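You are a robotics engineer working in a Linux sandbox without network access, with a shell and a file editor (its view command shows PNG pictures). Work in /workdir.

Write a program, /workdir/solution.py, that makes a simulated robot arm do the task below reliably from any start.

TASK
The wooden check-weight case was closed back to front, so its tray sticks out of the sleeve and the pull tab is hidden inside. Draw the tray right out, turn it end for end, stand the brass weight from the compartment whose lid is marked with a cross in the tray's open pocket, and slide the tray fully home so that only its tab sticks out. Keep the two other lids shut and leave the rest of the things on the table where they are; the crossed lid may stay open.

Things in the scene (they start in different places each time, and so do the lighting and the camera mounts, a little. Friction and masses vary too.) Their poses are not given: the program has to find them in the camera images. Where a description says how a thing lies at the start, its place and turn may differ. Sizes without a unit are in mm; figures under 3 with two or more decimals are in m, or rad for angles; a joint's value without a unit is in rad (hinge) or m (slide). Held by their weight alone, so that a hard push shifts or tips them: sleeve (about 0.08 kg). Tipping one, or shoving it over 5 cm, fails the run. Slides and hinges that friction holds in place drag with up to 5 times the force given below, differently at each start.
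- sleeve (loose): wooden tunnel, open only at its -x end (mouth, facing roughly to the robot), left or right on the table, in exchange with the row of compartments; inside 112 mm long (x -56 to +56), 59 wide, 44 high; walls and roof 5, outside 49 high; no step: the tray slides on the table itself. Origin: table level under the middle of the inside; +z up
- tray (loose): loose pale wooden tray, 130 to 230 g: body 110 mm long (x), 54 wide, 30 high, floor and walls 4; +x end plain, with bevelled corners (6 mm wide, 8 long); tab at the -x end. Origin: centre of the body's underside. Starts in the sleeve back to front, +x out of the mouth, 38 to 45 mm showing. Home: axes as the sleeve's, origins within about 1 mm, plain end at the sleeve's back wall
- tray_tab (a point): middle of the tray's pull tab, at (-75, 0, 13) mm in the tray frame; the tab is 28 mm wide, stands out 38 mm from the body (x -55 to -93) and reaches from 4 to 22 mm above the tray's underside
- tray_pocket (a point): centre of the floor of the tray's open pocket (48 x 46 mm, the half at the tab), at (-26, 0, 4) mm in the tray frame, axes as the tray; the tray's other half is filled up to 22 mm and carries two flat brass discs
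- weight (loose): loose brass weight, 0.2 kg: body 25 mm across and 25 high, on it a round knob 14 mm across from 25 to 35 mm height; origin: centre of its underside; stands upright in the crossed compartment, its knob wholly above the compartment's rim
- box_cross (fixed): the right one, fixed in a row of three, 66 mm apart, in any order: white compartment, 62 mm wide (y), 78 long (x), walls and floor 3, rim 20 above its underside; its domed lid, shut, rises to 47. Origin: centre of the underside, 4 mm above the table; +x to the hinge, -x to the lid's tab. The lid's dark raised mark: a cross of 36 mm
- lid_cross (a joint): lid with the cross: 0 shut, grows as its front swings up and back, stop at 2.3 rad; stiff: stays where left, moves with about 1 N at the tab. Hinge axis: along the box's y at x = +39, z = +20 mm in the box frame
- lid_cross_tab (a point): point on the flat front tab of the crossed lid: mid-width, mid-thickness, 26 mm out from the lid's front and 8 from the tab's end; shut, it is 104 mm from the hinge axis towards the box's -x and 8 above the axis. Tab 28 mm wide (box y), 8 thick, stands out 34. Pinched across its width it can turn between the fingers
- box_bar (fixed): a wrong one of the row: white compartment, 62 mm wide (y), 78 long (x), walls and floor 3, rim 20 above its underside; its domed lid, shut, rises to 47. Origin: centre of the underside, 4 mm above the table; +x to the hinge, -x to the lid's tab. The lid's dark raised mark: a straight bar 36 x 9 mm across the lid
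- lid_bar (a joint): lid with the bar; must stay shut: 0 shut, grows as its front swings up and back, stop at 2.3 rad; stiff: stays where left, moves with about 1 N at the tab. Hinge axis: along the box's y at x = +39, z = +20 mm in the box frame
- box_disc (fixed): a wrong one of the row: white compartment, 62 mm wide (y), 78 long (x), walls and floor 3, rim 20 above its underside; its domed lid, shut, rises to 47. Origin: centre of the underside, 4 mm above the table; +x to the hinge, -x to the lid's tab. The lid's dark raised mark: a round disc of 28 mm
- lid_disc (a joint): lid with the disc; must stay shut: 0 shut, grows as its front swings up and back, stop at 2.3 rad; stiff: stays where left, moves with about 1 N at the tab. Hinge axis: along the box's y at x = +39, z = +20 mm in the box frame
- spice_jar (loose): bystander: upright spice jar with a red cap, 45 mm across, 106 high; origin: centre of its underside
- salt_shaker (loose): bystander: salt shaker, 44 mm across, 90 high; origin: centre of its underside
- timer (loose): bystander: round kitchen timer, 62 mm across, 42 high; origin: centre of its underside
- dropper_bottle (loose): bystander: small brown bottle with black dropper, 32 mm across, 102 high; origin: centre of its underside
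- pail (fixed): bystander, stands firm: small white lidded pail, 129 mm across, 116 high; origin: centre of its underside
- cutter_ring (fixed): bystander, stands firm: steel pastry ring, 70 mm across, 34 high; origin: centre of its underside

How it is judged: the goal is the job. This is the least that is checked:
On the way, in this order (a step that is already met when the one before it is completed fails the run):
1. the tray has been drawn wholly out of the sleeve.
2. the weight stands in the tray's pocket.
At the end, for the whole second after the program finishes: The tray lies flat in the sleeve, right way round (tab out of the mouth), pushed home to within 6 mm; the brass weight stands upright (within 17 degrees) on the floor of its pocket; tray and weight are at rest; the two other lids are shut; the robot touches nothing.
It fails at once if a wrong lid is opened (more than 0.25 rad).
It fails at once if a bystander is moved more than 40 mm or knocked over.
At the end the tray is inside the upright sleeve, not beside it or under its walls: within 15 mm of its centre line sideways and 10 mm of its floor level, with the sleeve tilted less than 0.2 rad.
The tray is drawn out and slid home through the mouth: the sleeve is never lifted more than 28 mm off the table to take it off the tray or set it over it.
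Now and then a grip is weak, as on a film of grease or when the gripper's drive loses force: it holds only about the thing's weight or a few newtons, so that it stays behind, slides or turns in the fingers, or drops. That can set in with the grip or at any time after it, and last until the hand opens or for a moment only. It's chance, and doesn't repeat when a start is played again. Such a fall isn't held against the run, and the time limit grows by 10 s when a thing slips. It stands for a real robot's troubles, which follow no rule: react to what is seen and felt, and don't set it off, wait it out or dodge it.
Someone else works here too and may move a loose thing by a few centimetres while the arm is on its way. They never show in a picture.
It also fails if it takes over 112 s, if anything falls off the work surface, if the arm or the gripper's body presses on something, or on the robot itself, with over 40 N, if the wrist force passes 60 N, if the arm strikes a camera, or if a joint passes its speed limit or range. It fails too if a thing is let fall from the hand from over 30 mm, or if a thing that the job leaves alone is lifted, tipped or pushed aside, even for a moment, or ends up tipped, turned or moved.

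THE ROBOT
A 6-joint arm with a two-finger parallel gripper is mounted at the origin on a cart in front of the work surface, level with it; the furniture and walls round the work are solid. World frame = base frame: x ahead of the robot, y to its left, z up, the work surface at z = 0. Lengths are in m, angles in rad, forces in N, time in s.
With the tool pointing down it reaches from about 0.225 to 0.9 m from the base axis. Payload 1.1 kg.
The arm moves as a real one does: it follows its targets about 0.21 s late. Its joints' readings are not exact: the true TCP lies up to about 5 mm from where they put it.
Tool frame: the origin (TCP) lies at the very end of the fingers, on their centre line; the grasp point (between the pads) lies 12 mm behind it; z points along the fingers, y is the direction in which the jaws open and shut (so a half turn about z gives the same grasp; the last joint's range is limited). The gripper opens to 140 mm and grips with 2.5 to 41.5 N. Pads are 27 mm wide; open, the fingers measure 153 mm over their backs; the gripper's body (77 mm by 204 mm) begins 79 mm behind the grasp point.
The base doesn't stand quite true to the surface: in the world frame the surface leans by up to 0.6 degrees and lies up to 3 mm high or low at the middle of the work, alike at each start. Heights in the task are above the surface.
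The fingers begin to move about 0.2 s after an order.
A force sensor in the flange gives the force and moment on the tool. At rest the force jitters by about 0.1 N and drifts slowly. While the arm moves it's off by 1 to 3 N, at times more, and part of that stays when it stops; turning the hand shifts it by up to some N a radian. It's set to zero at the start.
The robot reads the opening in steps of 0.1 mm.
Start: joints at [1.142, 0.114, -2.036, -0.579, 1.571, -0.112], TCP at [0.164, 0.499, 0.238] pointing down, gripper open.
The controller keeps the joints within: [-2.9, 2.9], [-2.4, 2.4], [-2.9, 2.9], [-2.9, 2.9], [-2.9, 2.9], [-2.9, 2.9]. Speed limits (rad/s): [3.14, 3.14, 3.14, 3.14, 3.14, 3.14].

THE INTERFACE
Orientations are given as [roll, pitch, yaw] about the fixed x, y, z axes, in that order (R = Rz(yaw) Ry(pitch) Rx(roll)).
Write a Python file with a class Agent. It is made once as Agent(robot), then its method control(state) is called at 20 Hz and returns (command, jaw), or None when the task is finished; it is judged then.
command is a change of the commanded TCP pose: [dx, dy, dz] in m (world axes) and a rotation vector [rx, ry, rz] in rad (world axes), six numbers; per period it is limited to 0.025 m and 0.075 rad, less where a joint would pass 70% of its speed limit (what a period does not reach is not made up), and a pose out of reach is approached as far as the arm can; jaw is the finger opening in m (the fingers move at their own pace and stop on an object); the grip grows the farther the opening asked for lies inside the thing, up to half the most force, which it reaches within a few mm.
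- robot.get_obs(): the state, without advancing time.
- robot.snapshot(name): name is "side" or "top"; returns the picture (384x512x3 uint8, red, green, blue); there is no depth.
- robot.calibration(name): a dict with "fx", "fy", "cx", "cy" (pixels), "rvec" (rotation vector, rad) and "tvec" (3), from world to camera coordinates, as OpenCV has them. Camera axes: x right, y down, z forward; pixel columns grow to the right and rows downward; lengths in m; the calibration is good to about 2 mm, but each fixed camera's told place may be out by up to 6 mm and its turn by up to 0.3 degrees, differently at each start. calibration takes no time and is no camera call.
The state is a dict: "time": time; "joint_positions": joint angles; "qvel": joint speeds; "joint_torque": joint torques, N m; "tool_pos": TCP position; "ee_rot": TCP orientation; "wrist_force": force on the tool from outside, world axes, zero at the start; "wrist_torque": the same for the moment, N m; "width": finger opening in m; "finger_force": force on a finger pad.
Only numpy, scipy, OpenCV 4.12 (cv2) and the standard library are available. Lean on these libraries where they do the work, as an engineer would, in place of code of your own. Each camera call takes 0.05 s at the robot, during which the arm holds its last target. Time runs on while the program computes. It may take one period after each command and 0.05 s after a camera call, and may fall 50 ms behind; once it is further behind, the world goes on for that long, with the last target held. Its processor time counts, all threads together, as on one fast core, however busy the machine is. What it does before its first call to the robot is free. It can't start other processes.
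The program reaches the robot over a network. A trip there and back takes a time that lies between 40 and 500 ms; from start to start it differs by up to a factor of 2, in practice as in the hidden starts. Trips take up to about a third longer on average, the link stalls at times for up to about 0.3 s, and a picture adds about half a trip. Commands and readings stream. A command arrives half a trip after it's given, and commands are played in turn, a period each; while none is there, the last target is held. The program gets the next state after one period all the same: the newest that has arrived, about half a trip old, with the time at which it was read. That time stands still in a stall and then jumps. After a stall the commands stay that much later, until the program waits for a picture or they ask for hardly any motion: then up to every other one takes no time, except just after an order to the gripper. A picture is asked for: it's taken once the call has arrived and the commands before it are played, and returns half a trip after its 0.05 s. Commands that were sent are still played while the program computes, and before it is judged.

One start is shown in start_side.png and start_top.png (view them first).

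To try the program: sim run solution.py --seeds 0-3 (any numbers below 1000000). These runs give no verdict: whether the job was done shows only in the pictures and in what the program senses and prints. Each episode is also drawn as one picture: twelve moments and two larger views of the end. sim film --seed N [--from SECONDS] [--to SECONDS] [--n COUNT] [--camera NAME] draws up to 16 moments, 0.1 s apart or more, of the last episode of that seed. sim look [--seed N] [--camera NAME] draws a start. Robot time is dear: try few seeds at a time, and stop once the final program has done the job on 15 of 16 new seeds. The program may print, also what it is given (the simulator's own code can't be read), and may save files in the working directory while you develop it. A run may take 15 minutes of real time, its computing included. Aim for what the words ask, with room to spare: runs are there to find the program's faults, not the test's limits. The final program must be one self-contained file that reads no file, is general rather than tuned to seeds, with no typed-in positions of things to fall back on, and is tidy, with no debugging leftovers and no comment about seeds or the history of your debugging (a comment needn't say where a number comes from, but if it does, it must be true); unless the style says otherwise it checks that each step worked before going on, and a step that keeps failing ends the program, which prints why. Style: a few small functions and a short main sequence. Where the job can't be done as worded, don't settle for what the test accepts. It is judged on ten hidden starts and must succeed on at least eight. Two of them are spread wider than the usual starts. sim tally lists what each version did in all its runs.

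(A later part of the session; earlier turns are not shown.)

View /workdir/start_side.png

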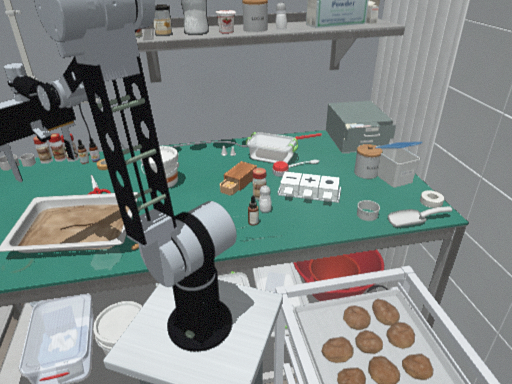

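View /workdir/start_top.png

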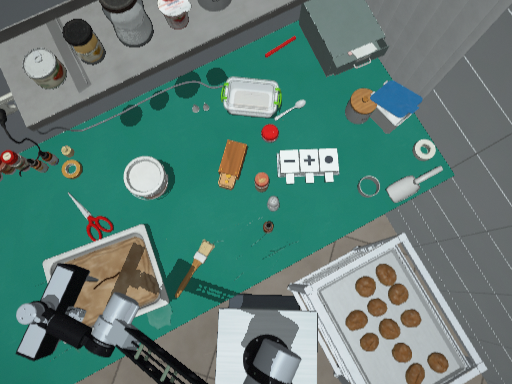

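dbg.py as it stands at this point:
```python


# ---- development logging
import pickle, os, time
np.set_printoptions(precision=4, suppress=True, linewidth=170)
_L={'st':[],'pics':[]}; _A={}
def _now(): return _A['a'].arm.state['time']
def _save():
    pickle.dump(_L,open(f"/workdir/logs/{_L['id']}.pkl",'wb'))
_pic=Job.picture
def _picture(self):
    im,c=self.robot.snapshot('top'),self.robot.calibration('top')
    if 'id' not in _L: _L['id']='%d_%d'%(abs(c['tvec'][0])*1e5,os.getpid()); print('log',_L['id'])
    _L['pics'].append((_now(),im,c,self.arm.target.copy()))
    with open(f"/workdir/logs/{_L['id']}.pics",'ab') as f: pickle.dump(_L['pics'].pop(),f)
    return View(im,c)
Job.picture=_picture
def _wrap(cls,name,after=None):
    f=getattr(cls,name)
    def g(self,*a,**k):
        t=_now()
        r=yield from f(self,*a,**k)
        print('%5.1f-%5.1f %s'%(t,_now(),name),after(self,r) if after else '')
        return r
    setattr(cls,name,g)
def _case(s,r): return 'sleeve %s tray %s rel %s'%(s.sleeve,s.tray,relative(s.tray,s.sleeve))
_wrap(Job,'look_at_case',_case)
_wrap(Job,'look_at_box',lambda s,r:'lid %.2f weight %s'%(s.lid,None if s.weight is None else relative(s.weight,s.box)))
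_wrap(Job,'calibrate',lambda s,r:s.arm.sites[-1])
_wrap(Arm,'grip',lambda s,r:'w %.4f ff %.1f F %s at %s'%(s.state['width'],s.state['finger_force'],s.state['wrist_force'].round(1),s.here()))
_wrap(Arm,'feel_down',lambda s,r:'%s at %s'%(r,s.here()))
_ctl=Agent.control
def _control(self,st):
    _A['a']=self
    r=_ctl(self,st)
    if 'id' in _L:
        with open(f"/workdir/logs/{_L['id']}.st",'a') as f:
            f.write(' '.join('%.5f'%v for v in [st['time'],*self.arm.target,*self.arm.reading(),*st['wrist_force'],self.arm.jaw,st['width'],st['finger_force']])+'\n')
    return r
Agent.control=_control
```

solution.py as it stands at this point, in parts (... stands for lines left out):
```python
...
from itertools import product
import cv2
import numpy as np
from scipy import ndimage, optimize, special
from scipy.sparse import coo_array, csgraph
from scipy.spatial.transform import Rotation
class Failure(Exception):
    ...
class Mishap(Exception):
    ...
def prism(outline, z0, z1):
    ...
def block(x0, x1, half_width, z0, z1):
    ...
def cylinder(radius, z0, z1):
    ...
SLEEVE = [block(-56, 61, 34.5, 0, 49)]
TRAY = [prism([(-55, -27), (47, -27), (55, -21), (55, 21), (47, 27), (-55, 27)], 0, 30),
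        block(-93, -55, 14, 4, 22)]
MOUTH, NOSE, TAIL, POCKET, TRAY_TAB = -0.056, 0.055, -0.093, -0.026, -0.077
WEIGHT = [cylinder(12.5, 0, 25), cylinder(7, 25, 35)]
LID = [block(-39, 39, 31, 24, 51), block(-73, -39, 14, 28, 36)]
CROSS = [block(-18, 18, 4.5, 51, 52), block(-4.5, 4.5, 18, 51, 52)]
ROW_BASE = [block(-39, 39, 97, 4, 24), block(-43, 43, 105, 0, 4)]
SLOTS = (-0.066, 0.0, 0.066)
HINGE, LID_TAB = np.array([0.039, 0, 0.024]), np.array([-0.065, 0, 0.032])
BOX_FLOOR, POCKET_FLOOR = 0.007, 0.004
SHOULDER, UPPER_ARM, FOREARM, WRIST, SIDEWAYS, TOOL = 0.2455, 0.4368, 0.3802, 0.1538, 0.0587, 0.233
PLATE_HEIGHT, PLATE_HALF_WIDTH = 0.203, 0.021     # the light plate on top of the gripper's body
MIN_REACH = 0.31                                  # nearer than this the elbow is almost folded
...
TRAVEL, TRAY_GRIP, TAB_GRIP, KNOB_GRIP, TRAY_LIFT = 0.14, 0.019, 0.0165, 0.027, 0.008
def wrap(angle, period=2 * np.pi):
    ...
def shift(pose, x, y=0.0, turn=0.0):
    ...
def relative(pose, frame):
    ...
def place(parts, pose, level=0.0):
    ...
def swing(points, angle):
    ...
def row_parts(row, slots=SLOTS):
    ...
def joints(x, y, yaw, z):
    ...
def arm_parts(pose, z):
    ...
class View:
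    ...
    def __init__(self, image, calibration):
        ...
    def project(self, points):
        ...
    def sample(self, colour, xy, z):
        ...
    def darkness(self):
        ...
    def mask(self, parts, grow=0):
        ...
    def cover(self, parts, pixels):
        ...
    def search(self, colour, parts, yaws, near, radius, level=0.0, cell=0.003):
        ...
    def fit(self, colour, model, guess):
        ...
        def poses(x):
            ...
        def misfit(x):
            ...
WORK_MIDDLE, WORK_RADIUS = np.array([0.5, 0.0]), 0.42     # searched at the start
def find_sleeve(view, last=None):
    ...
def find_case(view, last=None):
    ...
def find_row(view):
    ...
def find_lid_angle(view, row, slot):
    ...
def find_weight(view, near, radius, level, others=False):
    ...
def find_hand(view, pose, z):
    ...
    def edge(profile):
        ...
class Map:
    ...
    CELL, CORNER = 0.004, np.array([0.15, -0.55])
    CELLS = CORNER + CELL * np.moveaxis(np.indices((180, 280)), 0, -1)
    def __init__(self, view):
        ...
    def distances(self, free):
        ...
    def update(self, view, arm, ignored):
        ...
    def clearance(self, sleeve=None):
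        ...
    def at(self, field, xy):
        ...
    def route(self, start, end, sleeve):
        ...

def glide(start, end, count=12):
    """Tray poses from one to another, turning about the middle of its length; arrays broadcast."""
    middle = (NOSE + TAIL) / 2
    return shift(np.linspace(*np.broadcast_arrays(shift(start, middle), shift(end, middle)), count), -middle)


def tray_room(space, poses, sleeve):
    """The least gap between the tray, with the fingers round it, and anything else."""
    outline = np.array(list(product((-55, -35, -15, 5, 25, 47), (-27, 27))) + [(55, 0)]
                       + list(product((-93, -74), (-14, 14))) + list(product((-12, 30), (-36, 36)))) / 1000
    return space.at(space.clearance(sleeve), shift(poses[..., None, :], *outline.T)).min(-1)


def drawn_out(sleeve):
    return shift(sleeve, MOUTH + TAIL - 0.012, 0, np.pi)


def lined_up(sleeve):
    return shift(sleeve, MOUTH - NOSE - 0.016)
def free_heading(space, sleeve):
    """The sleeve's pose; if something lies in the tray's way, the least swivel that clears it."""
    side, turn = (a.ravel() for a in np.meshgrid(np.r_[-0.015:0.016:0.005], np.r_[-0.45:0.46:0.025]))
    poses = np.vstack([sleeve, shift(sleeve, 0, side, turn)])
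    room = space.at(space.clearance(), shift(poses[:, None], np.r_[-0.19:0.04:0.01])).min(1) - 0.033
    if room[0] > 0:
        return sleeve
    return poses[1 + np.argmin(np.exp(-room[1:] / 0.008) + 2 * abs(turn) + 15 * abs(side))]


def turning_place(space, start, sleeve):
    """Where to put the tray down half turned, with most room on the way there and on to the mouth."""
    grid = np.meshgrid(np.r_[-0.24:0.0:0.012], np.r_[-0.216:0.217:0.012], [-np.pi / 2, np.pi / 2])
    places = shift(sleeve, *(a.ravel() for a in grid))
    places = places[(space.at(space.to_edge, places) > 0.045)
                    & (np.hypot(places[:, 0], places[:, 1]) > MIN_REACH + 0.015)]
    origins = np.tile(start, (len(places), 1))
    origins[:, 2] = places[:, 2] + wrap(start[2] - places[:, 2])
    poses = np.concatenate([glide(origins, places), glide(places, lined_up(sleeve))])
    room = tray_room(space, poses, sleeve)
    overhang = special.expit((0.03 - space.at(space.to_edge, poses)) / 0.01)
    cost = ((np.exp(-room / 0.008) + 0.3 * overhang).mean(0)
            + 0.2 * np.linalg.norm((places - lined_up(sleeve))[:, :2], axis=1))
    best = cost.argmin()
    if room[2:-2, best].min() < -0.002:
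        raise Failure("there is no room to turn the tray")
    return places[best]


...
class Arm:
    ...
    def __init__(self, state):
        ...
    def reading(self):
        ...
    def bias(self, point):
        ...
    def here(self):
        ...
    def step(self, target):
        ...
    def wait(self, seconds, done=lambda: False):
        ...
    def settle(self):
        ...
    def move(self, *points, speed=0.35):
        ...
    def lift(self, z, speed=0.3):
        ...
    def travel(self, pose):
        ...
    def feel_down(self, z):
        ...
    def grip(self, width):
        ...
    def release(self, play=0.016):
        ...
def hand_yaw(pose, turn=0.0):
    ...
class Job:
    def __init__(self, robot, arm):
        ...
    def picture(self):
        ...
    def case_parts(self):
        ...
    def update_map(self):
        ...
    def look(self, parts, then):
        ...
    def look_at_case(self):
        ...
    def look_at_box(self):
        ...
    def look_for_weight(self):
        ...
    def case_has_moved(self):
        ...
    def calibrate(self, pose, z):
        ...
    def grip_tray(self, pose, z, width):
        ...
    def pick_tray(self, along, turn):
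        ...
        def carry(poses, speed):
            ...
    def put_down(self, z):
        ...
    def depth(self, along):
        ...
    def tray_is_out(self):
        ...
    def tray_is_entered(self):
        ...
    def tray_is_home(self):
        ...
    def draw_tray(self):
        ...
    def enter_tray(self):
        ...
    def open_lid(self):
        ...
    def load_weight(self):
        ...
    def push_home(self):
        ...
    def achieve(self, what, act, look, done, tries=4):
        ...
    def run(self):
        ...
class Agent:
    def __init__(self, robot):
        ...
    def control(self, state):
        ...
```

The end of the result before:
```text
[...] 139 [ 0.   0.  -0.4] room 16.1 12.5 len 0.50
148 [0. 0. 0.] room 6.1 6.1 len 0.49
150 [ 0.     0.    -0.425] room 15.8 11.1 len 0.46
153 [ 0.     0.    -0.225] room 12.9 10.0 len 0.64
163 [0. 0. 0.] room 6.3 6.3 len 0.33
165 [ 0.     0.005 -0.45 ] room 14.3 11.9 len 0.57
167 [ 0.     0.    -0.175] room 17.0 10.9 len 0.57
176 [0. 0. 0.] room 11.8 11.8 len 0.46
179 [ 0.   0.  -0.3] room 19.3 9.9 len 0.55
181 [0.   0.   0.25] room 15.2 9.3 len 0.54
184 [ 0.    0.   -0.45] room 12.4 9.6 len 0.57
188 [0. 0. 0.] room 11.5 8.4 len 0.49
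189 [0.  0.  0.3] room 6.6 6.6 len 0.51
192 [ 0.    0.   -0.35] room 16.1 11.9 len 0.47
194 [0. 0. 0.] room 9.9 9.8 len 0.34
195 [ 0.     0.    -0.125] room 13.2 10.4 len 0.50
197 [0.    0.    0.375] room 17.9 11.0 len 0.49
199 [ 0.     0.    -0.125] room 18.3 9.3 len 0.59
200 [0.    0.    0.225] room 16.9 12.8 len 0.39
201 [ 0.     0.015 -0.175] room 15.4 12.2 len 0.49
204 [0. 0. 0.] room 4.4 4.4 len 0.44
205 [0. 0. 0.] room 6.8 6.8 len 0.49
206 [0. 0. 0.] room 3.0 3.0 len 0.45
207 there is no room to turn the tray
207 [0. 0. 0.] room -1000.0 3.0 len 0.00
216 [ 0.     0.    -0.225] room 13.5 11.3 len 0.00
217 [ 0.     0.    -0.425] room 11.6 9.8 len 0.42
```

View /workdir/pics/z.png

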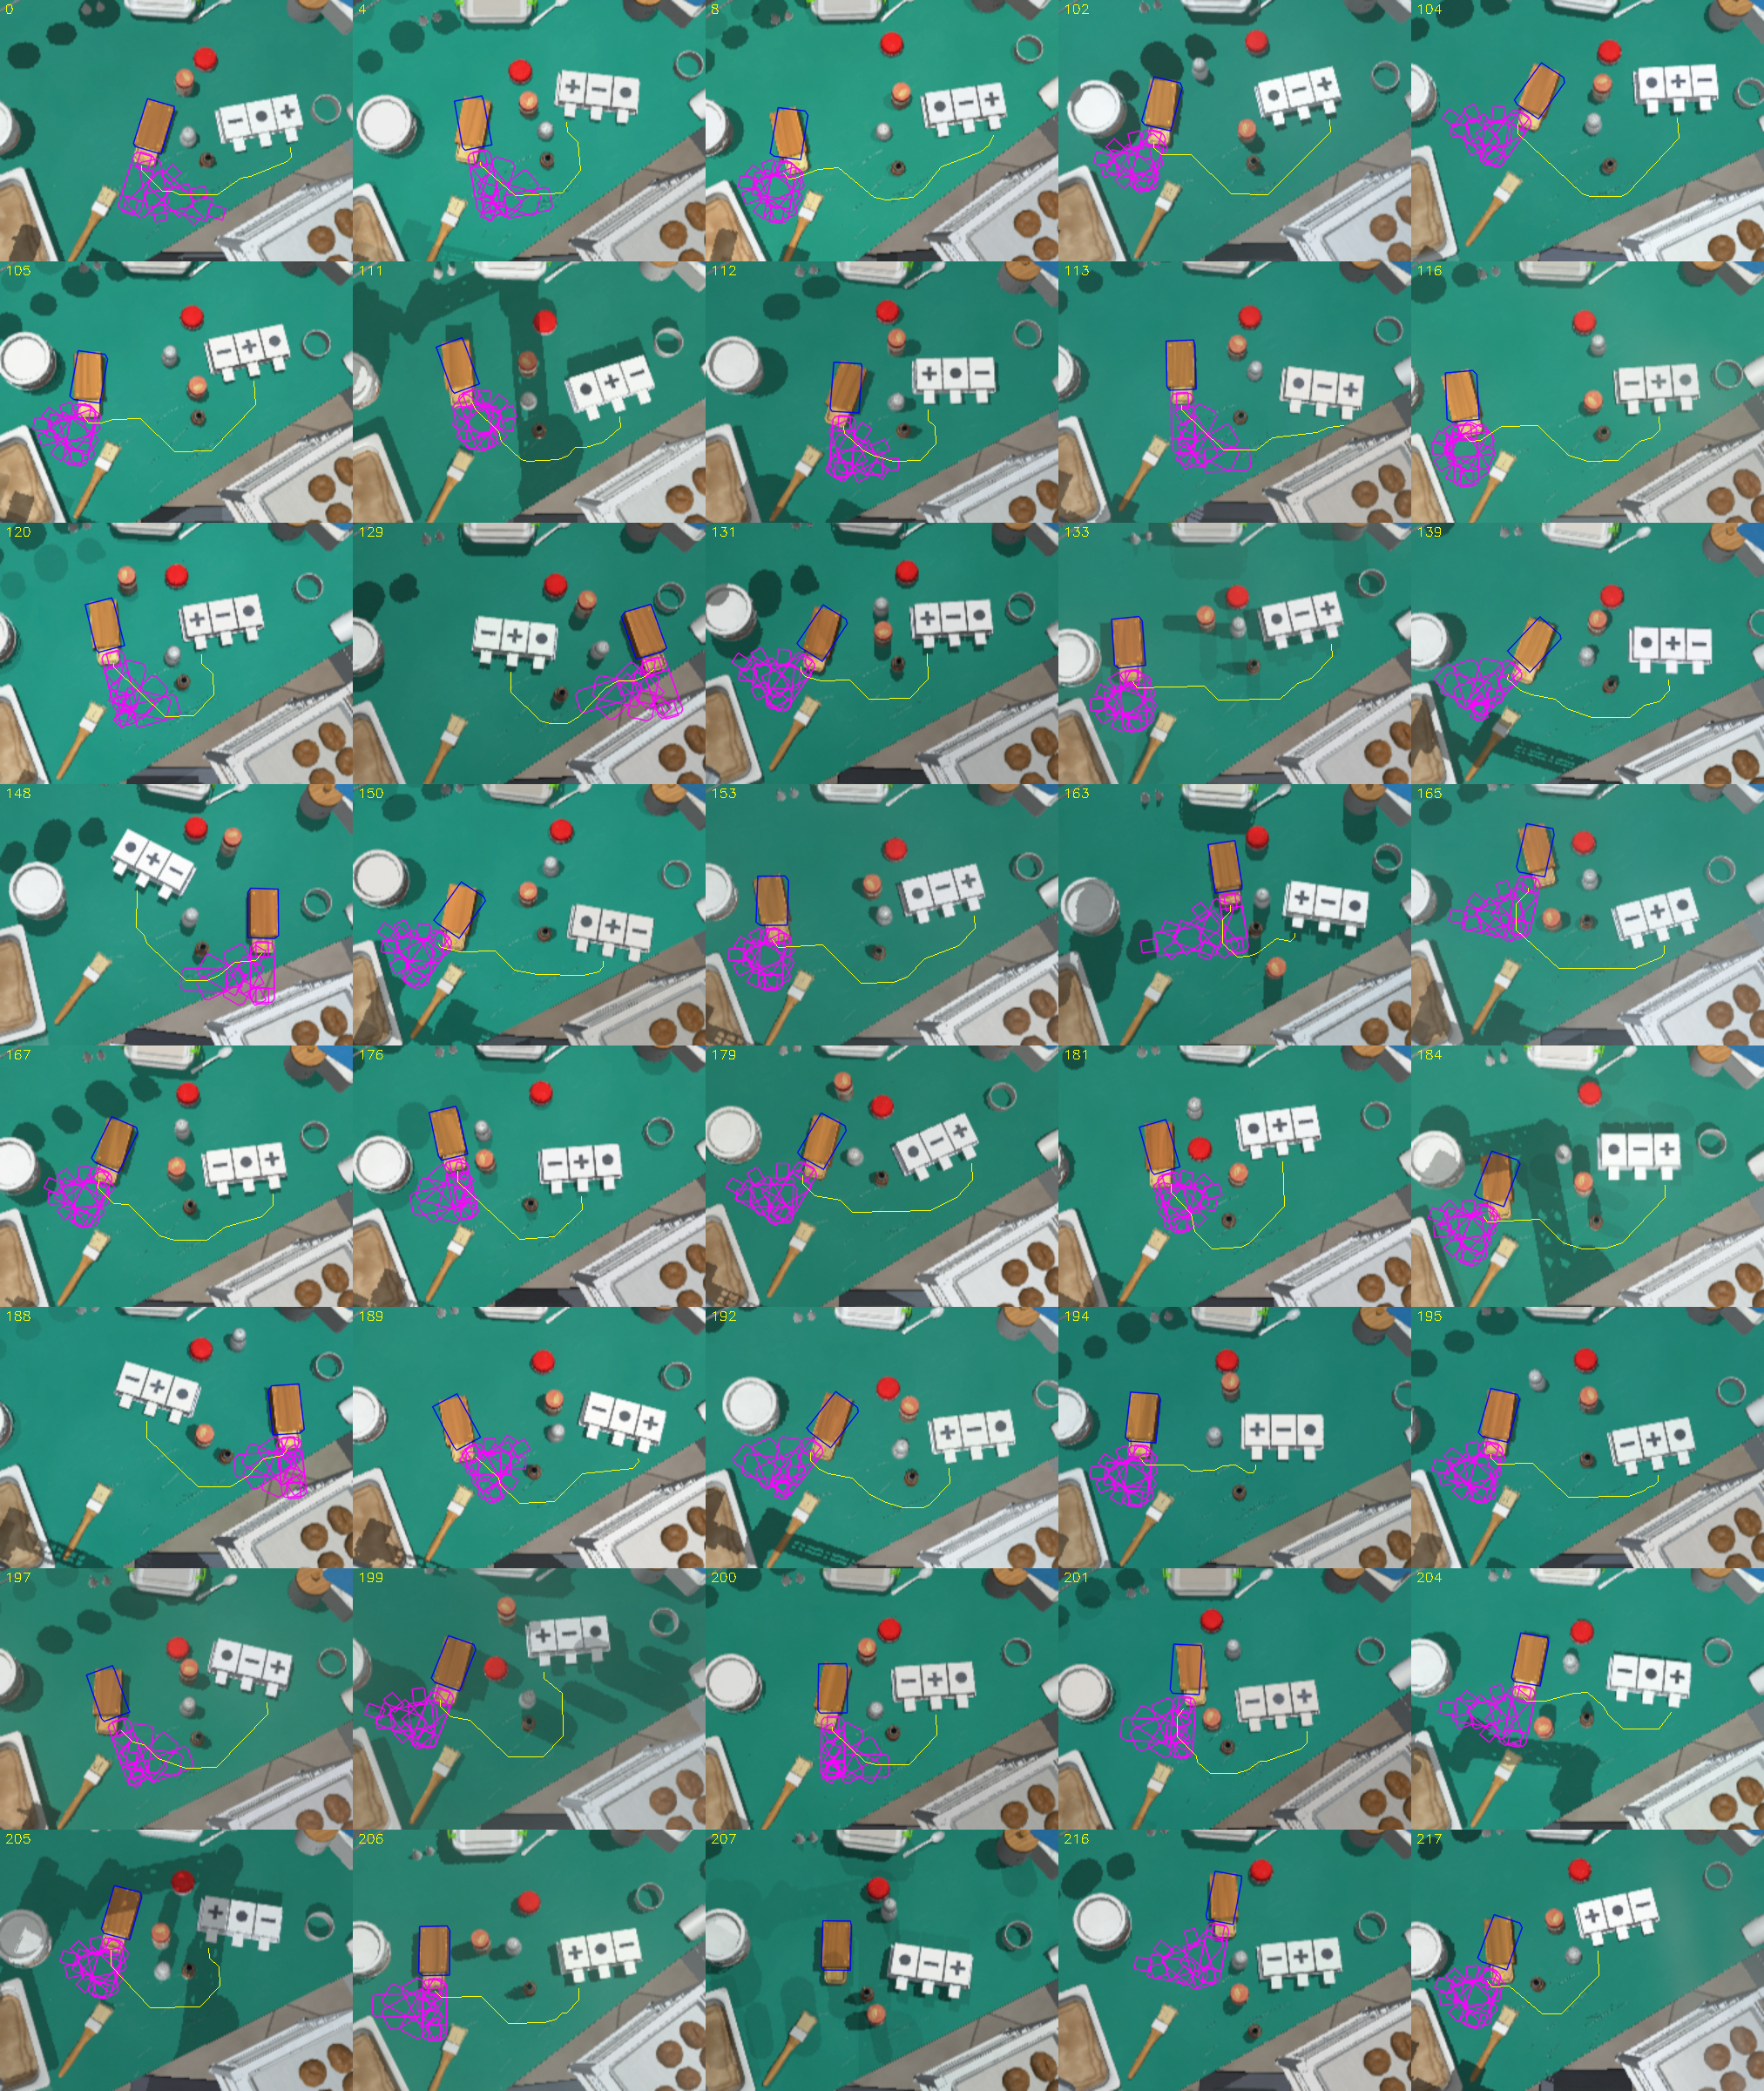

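```bash
cd /workdir; cat > ed.py <<'E'
class Ed:
    def __init__(s,f='solution.py'): s.f=f;s.s=open(f).read()
    def rep(s,a,b):
        assert a in s.s,a
        s.s=s.s.replace(a,b)
    def between(s,a,b,new):
        i=s.s.index(a);j=s.s.index(b,i);s.s=s.s[:i]+new+s.s[j:]
    def save(s): open(s.f,'w').write(s.s)
E
python3 - <<'E'
from ed import *
e=Ed()
e.between('def tray_room','def drawn_out','''def tray_room(space, poses, sleeve=None):
    """The least gap between the tray, with the fingers round it, and anything else."""
    outline = np.array(list(product((-55, -35, -15, 5, 25, 47), (-27, 27))) + [(55, 0)]
                       + list(product((-93, -74), (-14, 14))) + list(product((-12, 30), (-36, 36)))) / 1000
    room = space.clearance()
    if sleeve is not None:       # brushing past the sleeve does no harm
        room = np.minimum(room, space.clearance(sleeve) + 0.008)
    return space.at(room, shift(poses[..., None, :], *outline.T)).min(-1)


''')
e.between('    poses = np.vstack([sleeve, shift(sleeve, 0, side','def turning_place','''    poses = np.vstack([sleeve, shift(sleeve, 0, side, turn)])
    room = space.at(space.clearance(), shift(poses[:, None], np.r_[-0.19:0.04:0.01])).min(1)
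    effort = np.r_[0, 0.25 + 2.5 * abs(turn) + 20 * abs(side)]
    return poses[np.argmin(np.exp((0.038 - room) / 0.008) + effort)]


''')
e.save()
e=Ed('dbg.py')
e.rep("_wrap(Job,'look_at_case',_case)","""_lc=Job.look_at_case
def _lc2(self):
    a,b=self.sleeve.copy(),self.tray.copy();t=_now()
    yield from _lc(self)
    print('%5.1f-%5.1f case'%(t,_now()),self.sleeve.round(3),'rel',relative(self.tray,self.sleeve),'dS',(relative(self.sleeve,a)*1e3).round(1),'dT',(relative(self.tray,b)*1e3).round(1),'dTw',((self.tray-b)[:2]*1e3).round(1))
Job.look_at_case=_lc2""")
e.save()
E
OMP_NUM_THREADS=1 python3 tp.py; cat solution.py dbg.py > dev.py; sim run dev.py --seeds 1-4
```

```text
0 [0.  0.  0.1] room 22.7 18.9 len 0.45
4 [0.  0.  0.4] room 20.9 18.3 len 0.44
8 [ 0.     0.    -0.425] room 12.0 12.0 len 0.64
102 [ 0.    0.   -0.15] room 16.4 16.4 len 0.61
104 [ 0.   0.  -0.3] room 22.1 20.4 len 0.61
105 [ 0.   0.  -0.2] room 15.6 13.5 len 0.59
111 [0.    0.    0.275] room 20.1 16.8 len 0.50
112 [0.  0.  0.3] room 22.0 17.8 len 0.37
113 [0.    0.    0.075] room 18.2 18.2 len 0.47
116 [ 0.   0.  -0.2] room 9.5 9.5 len 0.60
120 [0.    0.    0.175] room 13.8 13.8 len 0.44
131 [ 0.    0.   -0.35] room 19.2 19.2 len 0.45
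139 [ 0.     0.    -0.425] room 18.8 18.8 len 0.50
150 [ 0.    0.   -0.45] room 21.7 15.5 len 0.47
153 [ 0.    0.   -0.25] room 15.7 15.1 len 0.65
163 [ 0.   0.  -0.1] room 19.1 17.4 len 0.33
165 [ 0.     0.005 -0.45 ] room 14.3 14.3 len 0.57
167 [ 0.   0.  -0.2] room 19.9 18.1 len 0.57
179 [ 0.   0.  -0.3] room 19.3 17.9 len 0.55
181 [0.    0.    0.275] room 17.1 17.0 len 0.54
184 [ 0.    0.   -0.45] room 15.5 15.5 len 0.57
189 [0.    0.    0.325] room 12.1 12.1 len 0.51
192 [ 0.     0.    -0.375] room 20.8 17.7 len 0.48
195 [ 0.    0.   -0.15] room 20.0 17.6 len 0.51
197 [0.  0.  0.4] room 20.6 20.6 len 0.49
199 [ 0.    0.   -0.15] room 22.1 18.6 len 0.59
200 [0.   0.   0.25] room 21.7 20.8 len 0.38
201 [ 0.     0.015 -0.2  ] room 17.5 17.1 len 0.49
204 [0. 0. 0.] room 4.4 4.4 len 0.44
205 [ 0.     0.    -0.175] room 21.1 17.5 len 0.50
206 [ 0.   0.  -0.1] room 18.4 17.2 len 0.46
207 there is no room to turn the tray
207 [0. 0. 0.] room -1000.0 17.2 len 0.00
216 [ 0.    0.   -0.25] room 16.7 16.7 len 0.00
217 [ 0.    0.   -0.45] room 15.7 15.7 len 0.43
seed 1: ran (80.65 s, 2.08 s of it while the program computed)
  peaks (forces smoothed over 0.04 s; joint_speed as a share of its limit): {'wrist_N': 26.17, 'joint_speed': 0.48}
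  printed:
    log 4905_2990
      5.7- 10.5 feel_down -0.0056056695221094535 at [ 0.4385 -0.1743  0.25   -0.0051]
      0.0- 10.5 calibrate (array([ 0.4385, -0.1743]), array([ 0.0031, -0.01  ,  0.    , -0.0056]))
     10.5- 11.7 case [ 0.612 -0.127  0.265] rel [-0.0455  0.0008 -3.1377] dS [ 0.  -0.   0.3] dT [ 0.  -0.1  3. ] dTw [-0.   0.1]
     14.4- 16.0 grip w 0.0539 ff 16.6 F [-5.6 -0.9  0.2] at [ 0.5387 -0.1465  0.2654  0.019 ]
     20.1- 23.3 case [ 0.612 -0.127  0.266] rel [-0.1838 -0.0031  1.6299] dS [-0.1 -0.   0.5] dT [-3.2  3.8 59.6] dTw [-2.9 -4.1]
     27.9- 29.5 grip w 0.0539 ff 20.7 F [-9.3  6.9  0.7] at [ 0.4394 -0.1898 -1.2458  0.019 ]
     33.4- 35.1 feel_down 0.015204142114966223 at [ 0.5321 -0.149  -2.8751  0.0213]
     35.6- 38.8 case [ 0.612 -0.127  0.266] rel [-0.0694 -0.0001  0.004 ] dS [ 0.  0. -1.] dT [1.6 0.  3. ] dTw [1.6 0.4]
     43.3- 45.5 feel_down 0.03366263488841805 at [0.4724 0.201  0.1184 0.0398]
     38.8- 45.5 calibrate (array([0.4724, 0.201 ]), array([ 0.0052, -0.0073,  0.    , -0.0023]))
     46.7- 48.2 grip w 0.0278 ff 20.7 F [-5.1 -8.7  2.6] at [0.4654 0.2002 0.1184 0.028 ]
     52.0- 53.0 look_at_box lid 2.04 weight [-0.0026 -0.0029 -0.1399]
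     54.9- 59.6 feel_down None at [0.5278 0.2047 0.1184 0.034 ]
     59.6- 60.4 grip w 0.0117 ff 20.7 F [-6.4 -0.2  0.8] at [0.5278 0.2047 0.1184 0.034 ]
     65.4- 68.3 feel_down 0.0260252016215722 at [ 0.5202 -0.1523  0.2695  0.032 ]
     68.9- 70.2 case [ 0.612 -0.127  0.265] rel [-0.0694 -0.0001  0.0041] dS [-0.  -0.  -0.1] dT [-0.   0.   0.1] dTw [-0. -0.]
     72.9- 74.6 grip w 0.0276 ff 20.7 F [-4.8 -0.2  0.1] at [ 0.471  -0.1659  0.2655  0.0165]
     77.2- 78.6 case [ 0.615 -0.126  0.262] rel [0.0016 0.0004 0.006 ] dS [ 3.3  0.1 -3.8] dT [4.9 0.6 2.2] dTw [4.6 1.8]
    done
seed 2: ran (15.32 s, 0.62 s of it while the program computed)
  peaks (forces smoothed over 0.04 s; joint_speed as a share of its limit): {'wrist_N': 12.14, 'joint_speed': 0.23}
  printed:
    log 5982_2989
      4.6- 13.8 feel_down None at [0.4705 0.2262 0.25   0.006 ]
    stopped: no surface was felt where one was seen
seed 3: ran (74.13 s, 2.07 s of it while the program computed)
  peaks (forces smoothed over 0.04 s; joint_speed as a share of its limit): {'wrist_N': 21.58, 'joint_speed': 0.45}
  printed:
    log 5072_2991
      5.5-  9.6 feel_down -0.005453165929997089 at [ 0.4415 -0.1732  0.25   -0.005 ]
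      0.0-  9.6 calibrate (array([ 0.4415, -0.1732]), array([-0.0017,  0.0015,  0.    , -0.0055]))
      9.6- 10.8 case [ 0.609 -0.154  0.041] rel [-0.0446 -0.0002 -3.1355] dS [-0.  -0.   0.1] dT [ 0.   0.  -0.9] dTw [-0. -0.]
     13.3- 14.8 grip w 0.0539 ff 20.7 F [-0.4 -2.  -0.5] at [ 0.533  -0.158   0.0412  0.019 ]
     18.6- 20.3 feel_down 0.014610783190915997 at [ 0.4402 -0.1418 -1.5296  0.0206]
     20.8- 24.0 case [ 0.609 -0.154  0.041] rel [-0.1651 -0.0108  1.5758] dS [-0.4  0.   0.1] dT [ 1.2 -2.6  5.1] dTw [2.5 1.3]
     26.7- 28.2 grip w 0.0539 ff 20.7 F [-0.6 -0.5 -0.8] at [ 0.4446 -0.1839  1.6171  0.019 ]
     31.9- 33.4 feel_down 0.015206397125358723 at [ 0.5256 -0.1577  0.041   0.0212]
     33.8- 35.1 case [ 0.609 -0.154  0.042] rel [-0.0674 -0.001   0.0009] dS [ 0.3 -0.1  1.4] dT [ 3.9 -1.2  2.3] dTw [ 4. -1.]
     39.1- 41.4 feel_down 0.032615769115279296 at [ 0.4991  0.0593 -0.2658  0.0386]
     35.1- 41.4 calibrate (array([0.4991, 0.0593]), array([ 0.0002,  0.0016,  0.    , -0.0034]))
     42.5- 43.8 grip w 0.0278 ff 20.8 F [-0.7 -5.3  0.6] at [ 0.4923  0.0611 -0.2658  0.028 ]
     47.6- 48.5 look_at_box lid 2.04 weight [-0.0027  0.0034  0.2754]
     50.4- 54.5 feel_down None at [ 0.5533  0.048  -0.2658  0.034 ]
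     54.5- 55.2 grip w 0.0118 ff 20.7 F [ 0.1 -2.6  0.1] at [ 0.5533  0.048  -0.2658  0.034 ]
     59.9- 62.5 feel_down 0.02618407199542144 at [ 0.5156 -0.1593  0.0433  0.0319]
     63.0- 64.3 case [ 0.609 -0.154  0.043] rel [-0.0674 -0.001   0.0003] dS [ 0.  -0.   0.7] dT [0. 0. 0.] dTw [0. 0.]
     66.8- 68.3 grip w 0.0276 ff 20.7 F [ 0.5 -2.3 -0.1] at [ 0.4646 -0.1615  0.043   0.0165]
     70.8- 72.2 case [ 0.612 -0.154  0.05 ] rel [ 0.0017 -0.0047 -0.0562] dS [3.5 0.  6.9] dT [  5.3  -4.6 -49.3] dTw [ 5.5 -4.4]
    done
seed 4: ran (72.43 s, 2.0 s of it while the program computed)
  peaks (forces smoothed over 0.04 s; joint_speed as a share of its limit): {'wrist_N': 20.34, 'joint_speed': 0.54}
  printed:
    log 7414_2993
      4.9-  8.6 feel_down -0.0034486530936799122 at [ 0.3316  0.0428  0.25   -0.0029]
      0.0-  8.6 calibrate (array([0.3316, 0.0428]), array([ 0.004 , -0.0035,  0.    , -0.0034]))
      8.6- 10.1 case [ 0.533  0.158 -0.253] rel [-0.041   0.0007  3.1356] dS [-0.  -0.   0.1] dT [ 0.1 -0.4 13.7] dTw [0.  0.4]
     12.6- 14.1 grip w 0.0540 ff 9.9 F [1.8 6.3 0.7] at [ 0.4596  0.1775 -0.2527  0.019 ]
     18.3- 21.4 case [0.532 0.155 0.07 ] rel [-0.191  -0.083  -1.7054] dS [ -1.2  -2.6 -76.9] dT [ -13.4   18.1 -211.6] dTw [15.9 15.9]
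     23.9- 25.5 grip w 0.0539 ff 20.7 F [6.5 5.7 0.5] at [ 0.3483  0.0706 -1.6351  0.019 ]
     29.3- 30.9 feel_down 0.01740182260082921 at [0.4493 0.149  0.0701 0.0214]
     31.3- 32.8 case [0.533 0.155 0.072] rel [-0.0699  0.0005 -0.0092] dS [ 0.5 -0.   1.9] dT [ 1.6  0.4 -7.3] dTw [1.6 0.5]
     37.0- 40.1 feel_down 0.03135102840639364 at [ 0.5472 -0.0838 -0.1934  0.0353]
     32.8- 40.1 calibrate (array([ 0.5472, -0.0838]), array([ 0.0072, -0.0047,  0.    , -0.0046]))
     41.3- 42.6 grip w 0.0278 ff 20.8 F [0.4 4.9 0.5] at [ 0.5404 -0.0824 -0.1934  0.028 ]
     46.4- 47.2 look_at_box lid 2.04 weight [-0.0026  0.005   0.1519]
     49.0- 53.2 feel_down None at [ 0.6026 -0.0896 -0.1934  0.034 ]
     53.2- 53.9 grip w 0.0118 ff 20.8 F [0.8 5.9 0.4] at [ 0.6026 -0.0896 -0.1934  0.034 ]
     58.5- 60.7 feel_down 0.028994122080527193 at [0.4369 0.1487 0.0628 0.0333]
     61.2- 62.6 case [0.533 0.155 0.07 ] rel [-0.0697  0.0004 -0.0064] dS [-0.1  0.  -1.8] dT [0.1 0.1 1. ] dTw [0.1 0.1]
     65.1- 66.6 grip w 0.0276 ff 20.7 F [0.5 4.7 0.7] at [0.3862 0.1455 0.0702 0.0165]
     69.1- 70.5 case [0.533 0.155 0.071] rel [-0.0015 -0.0022 -0.0281] dS [-0.   0.   0.7] dT [ -1.6  -2.2 -27.4] dTw [-1.4 -2.3]
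    done
seed 1 drawn, picture: /workdir/pics/film_20_1.png
seed 2 drawn, picture: /workdir/pics/film_20_2.png
seed 3 drawn, picture: /workdir/pics/film_20_3.png
seed 4 drawn, picture: /workdir/pics/film_20_4.png
4 run
```

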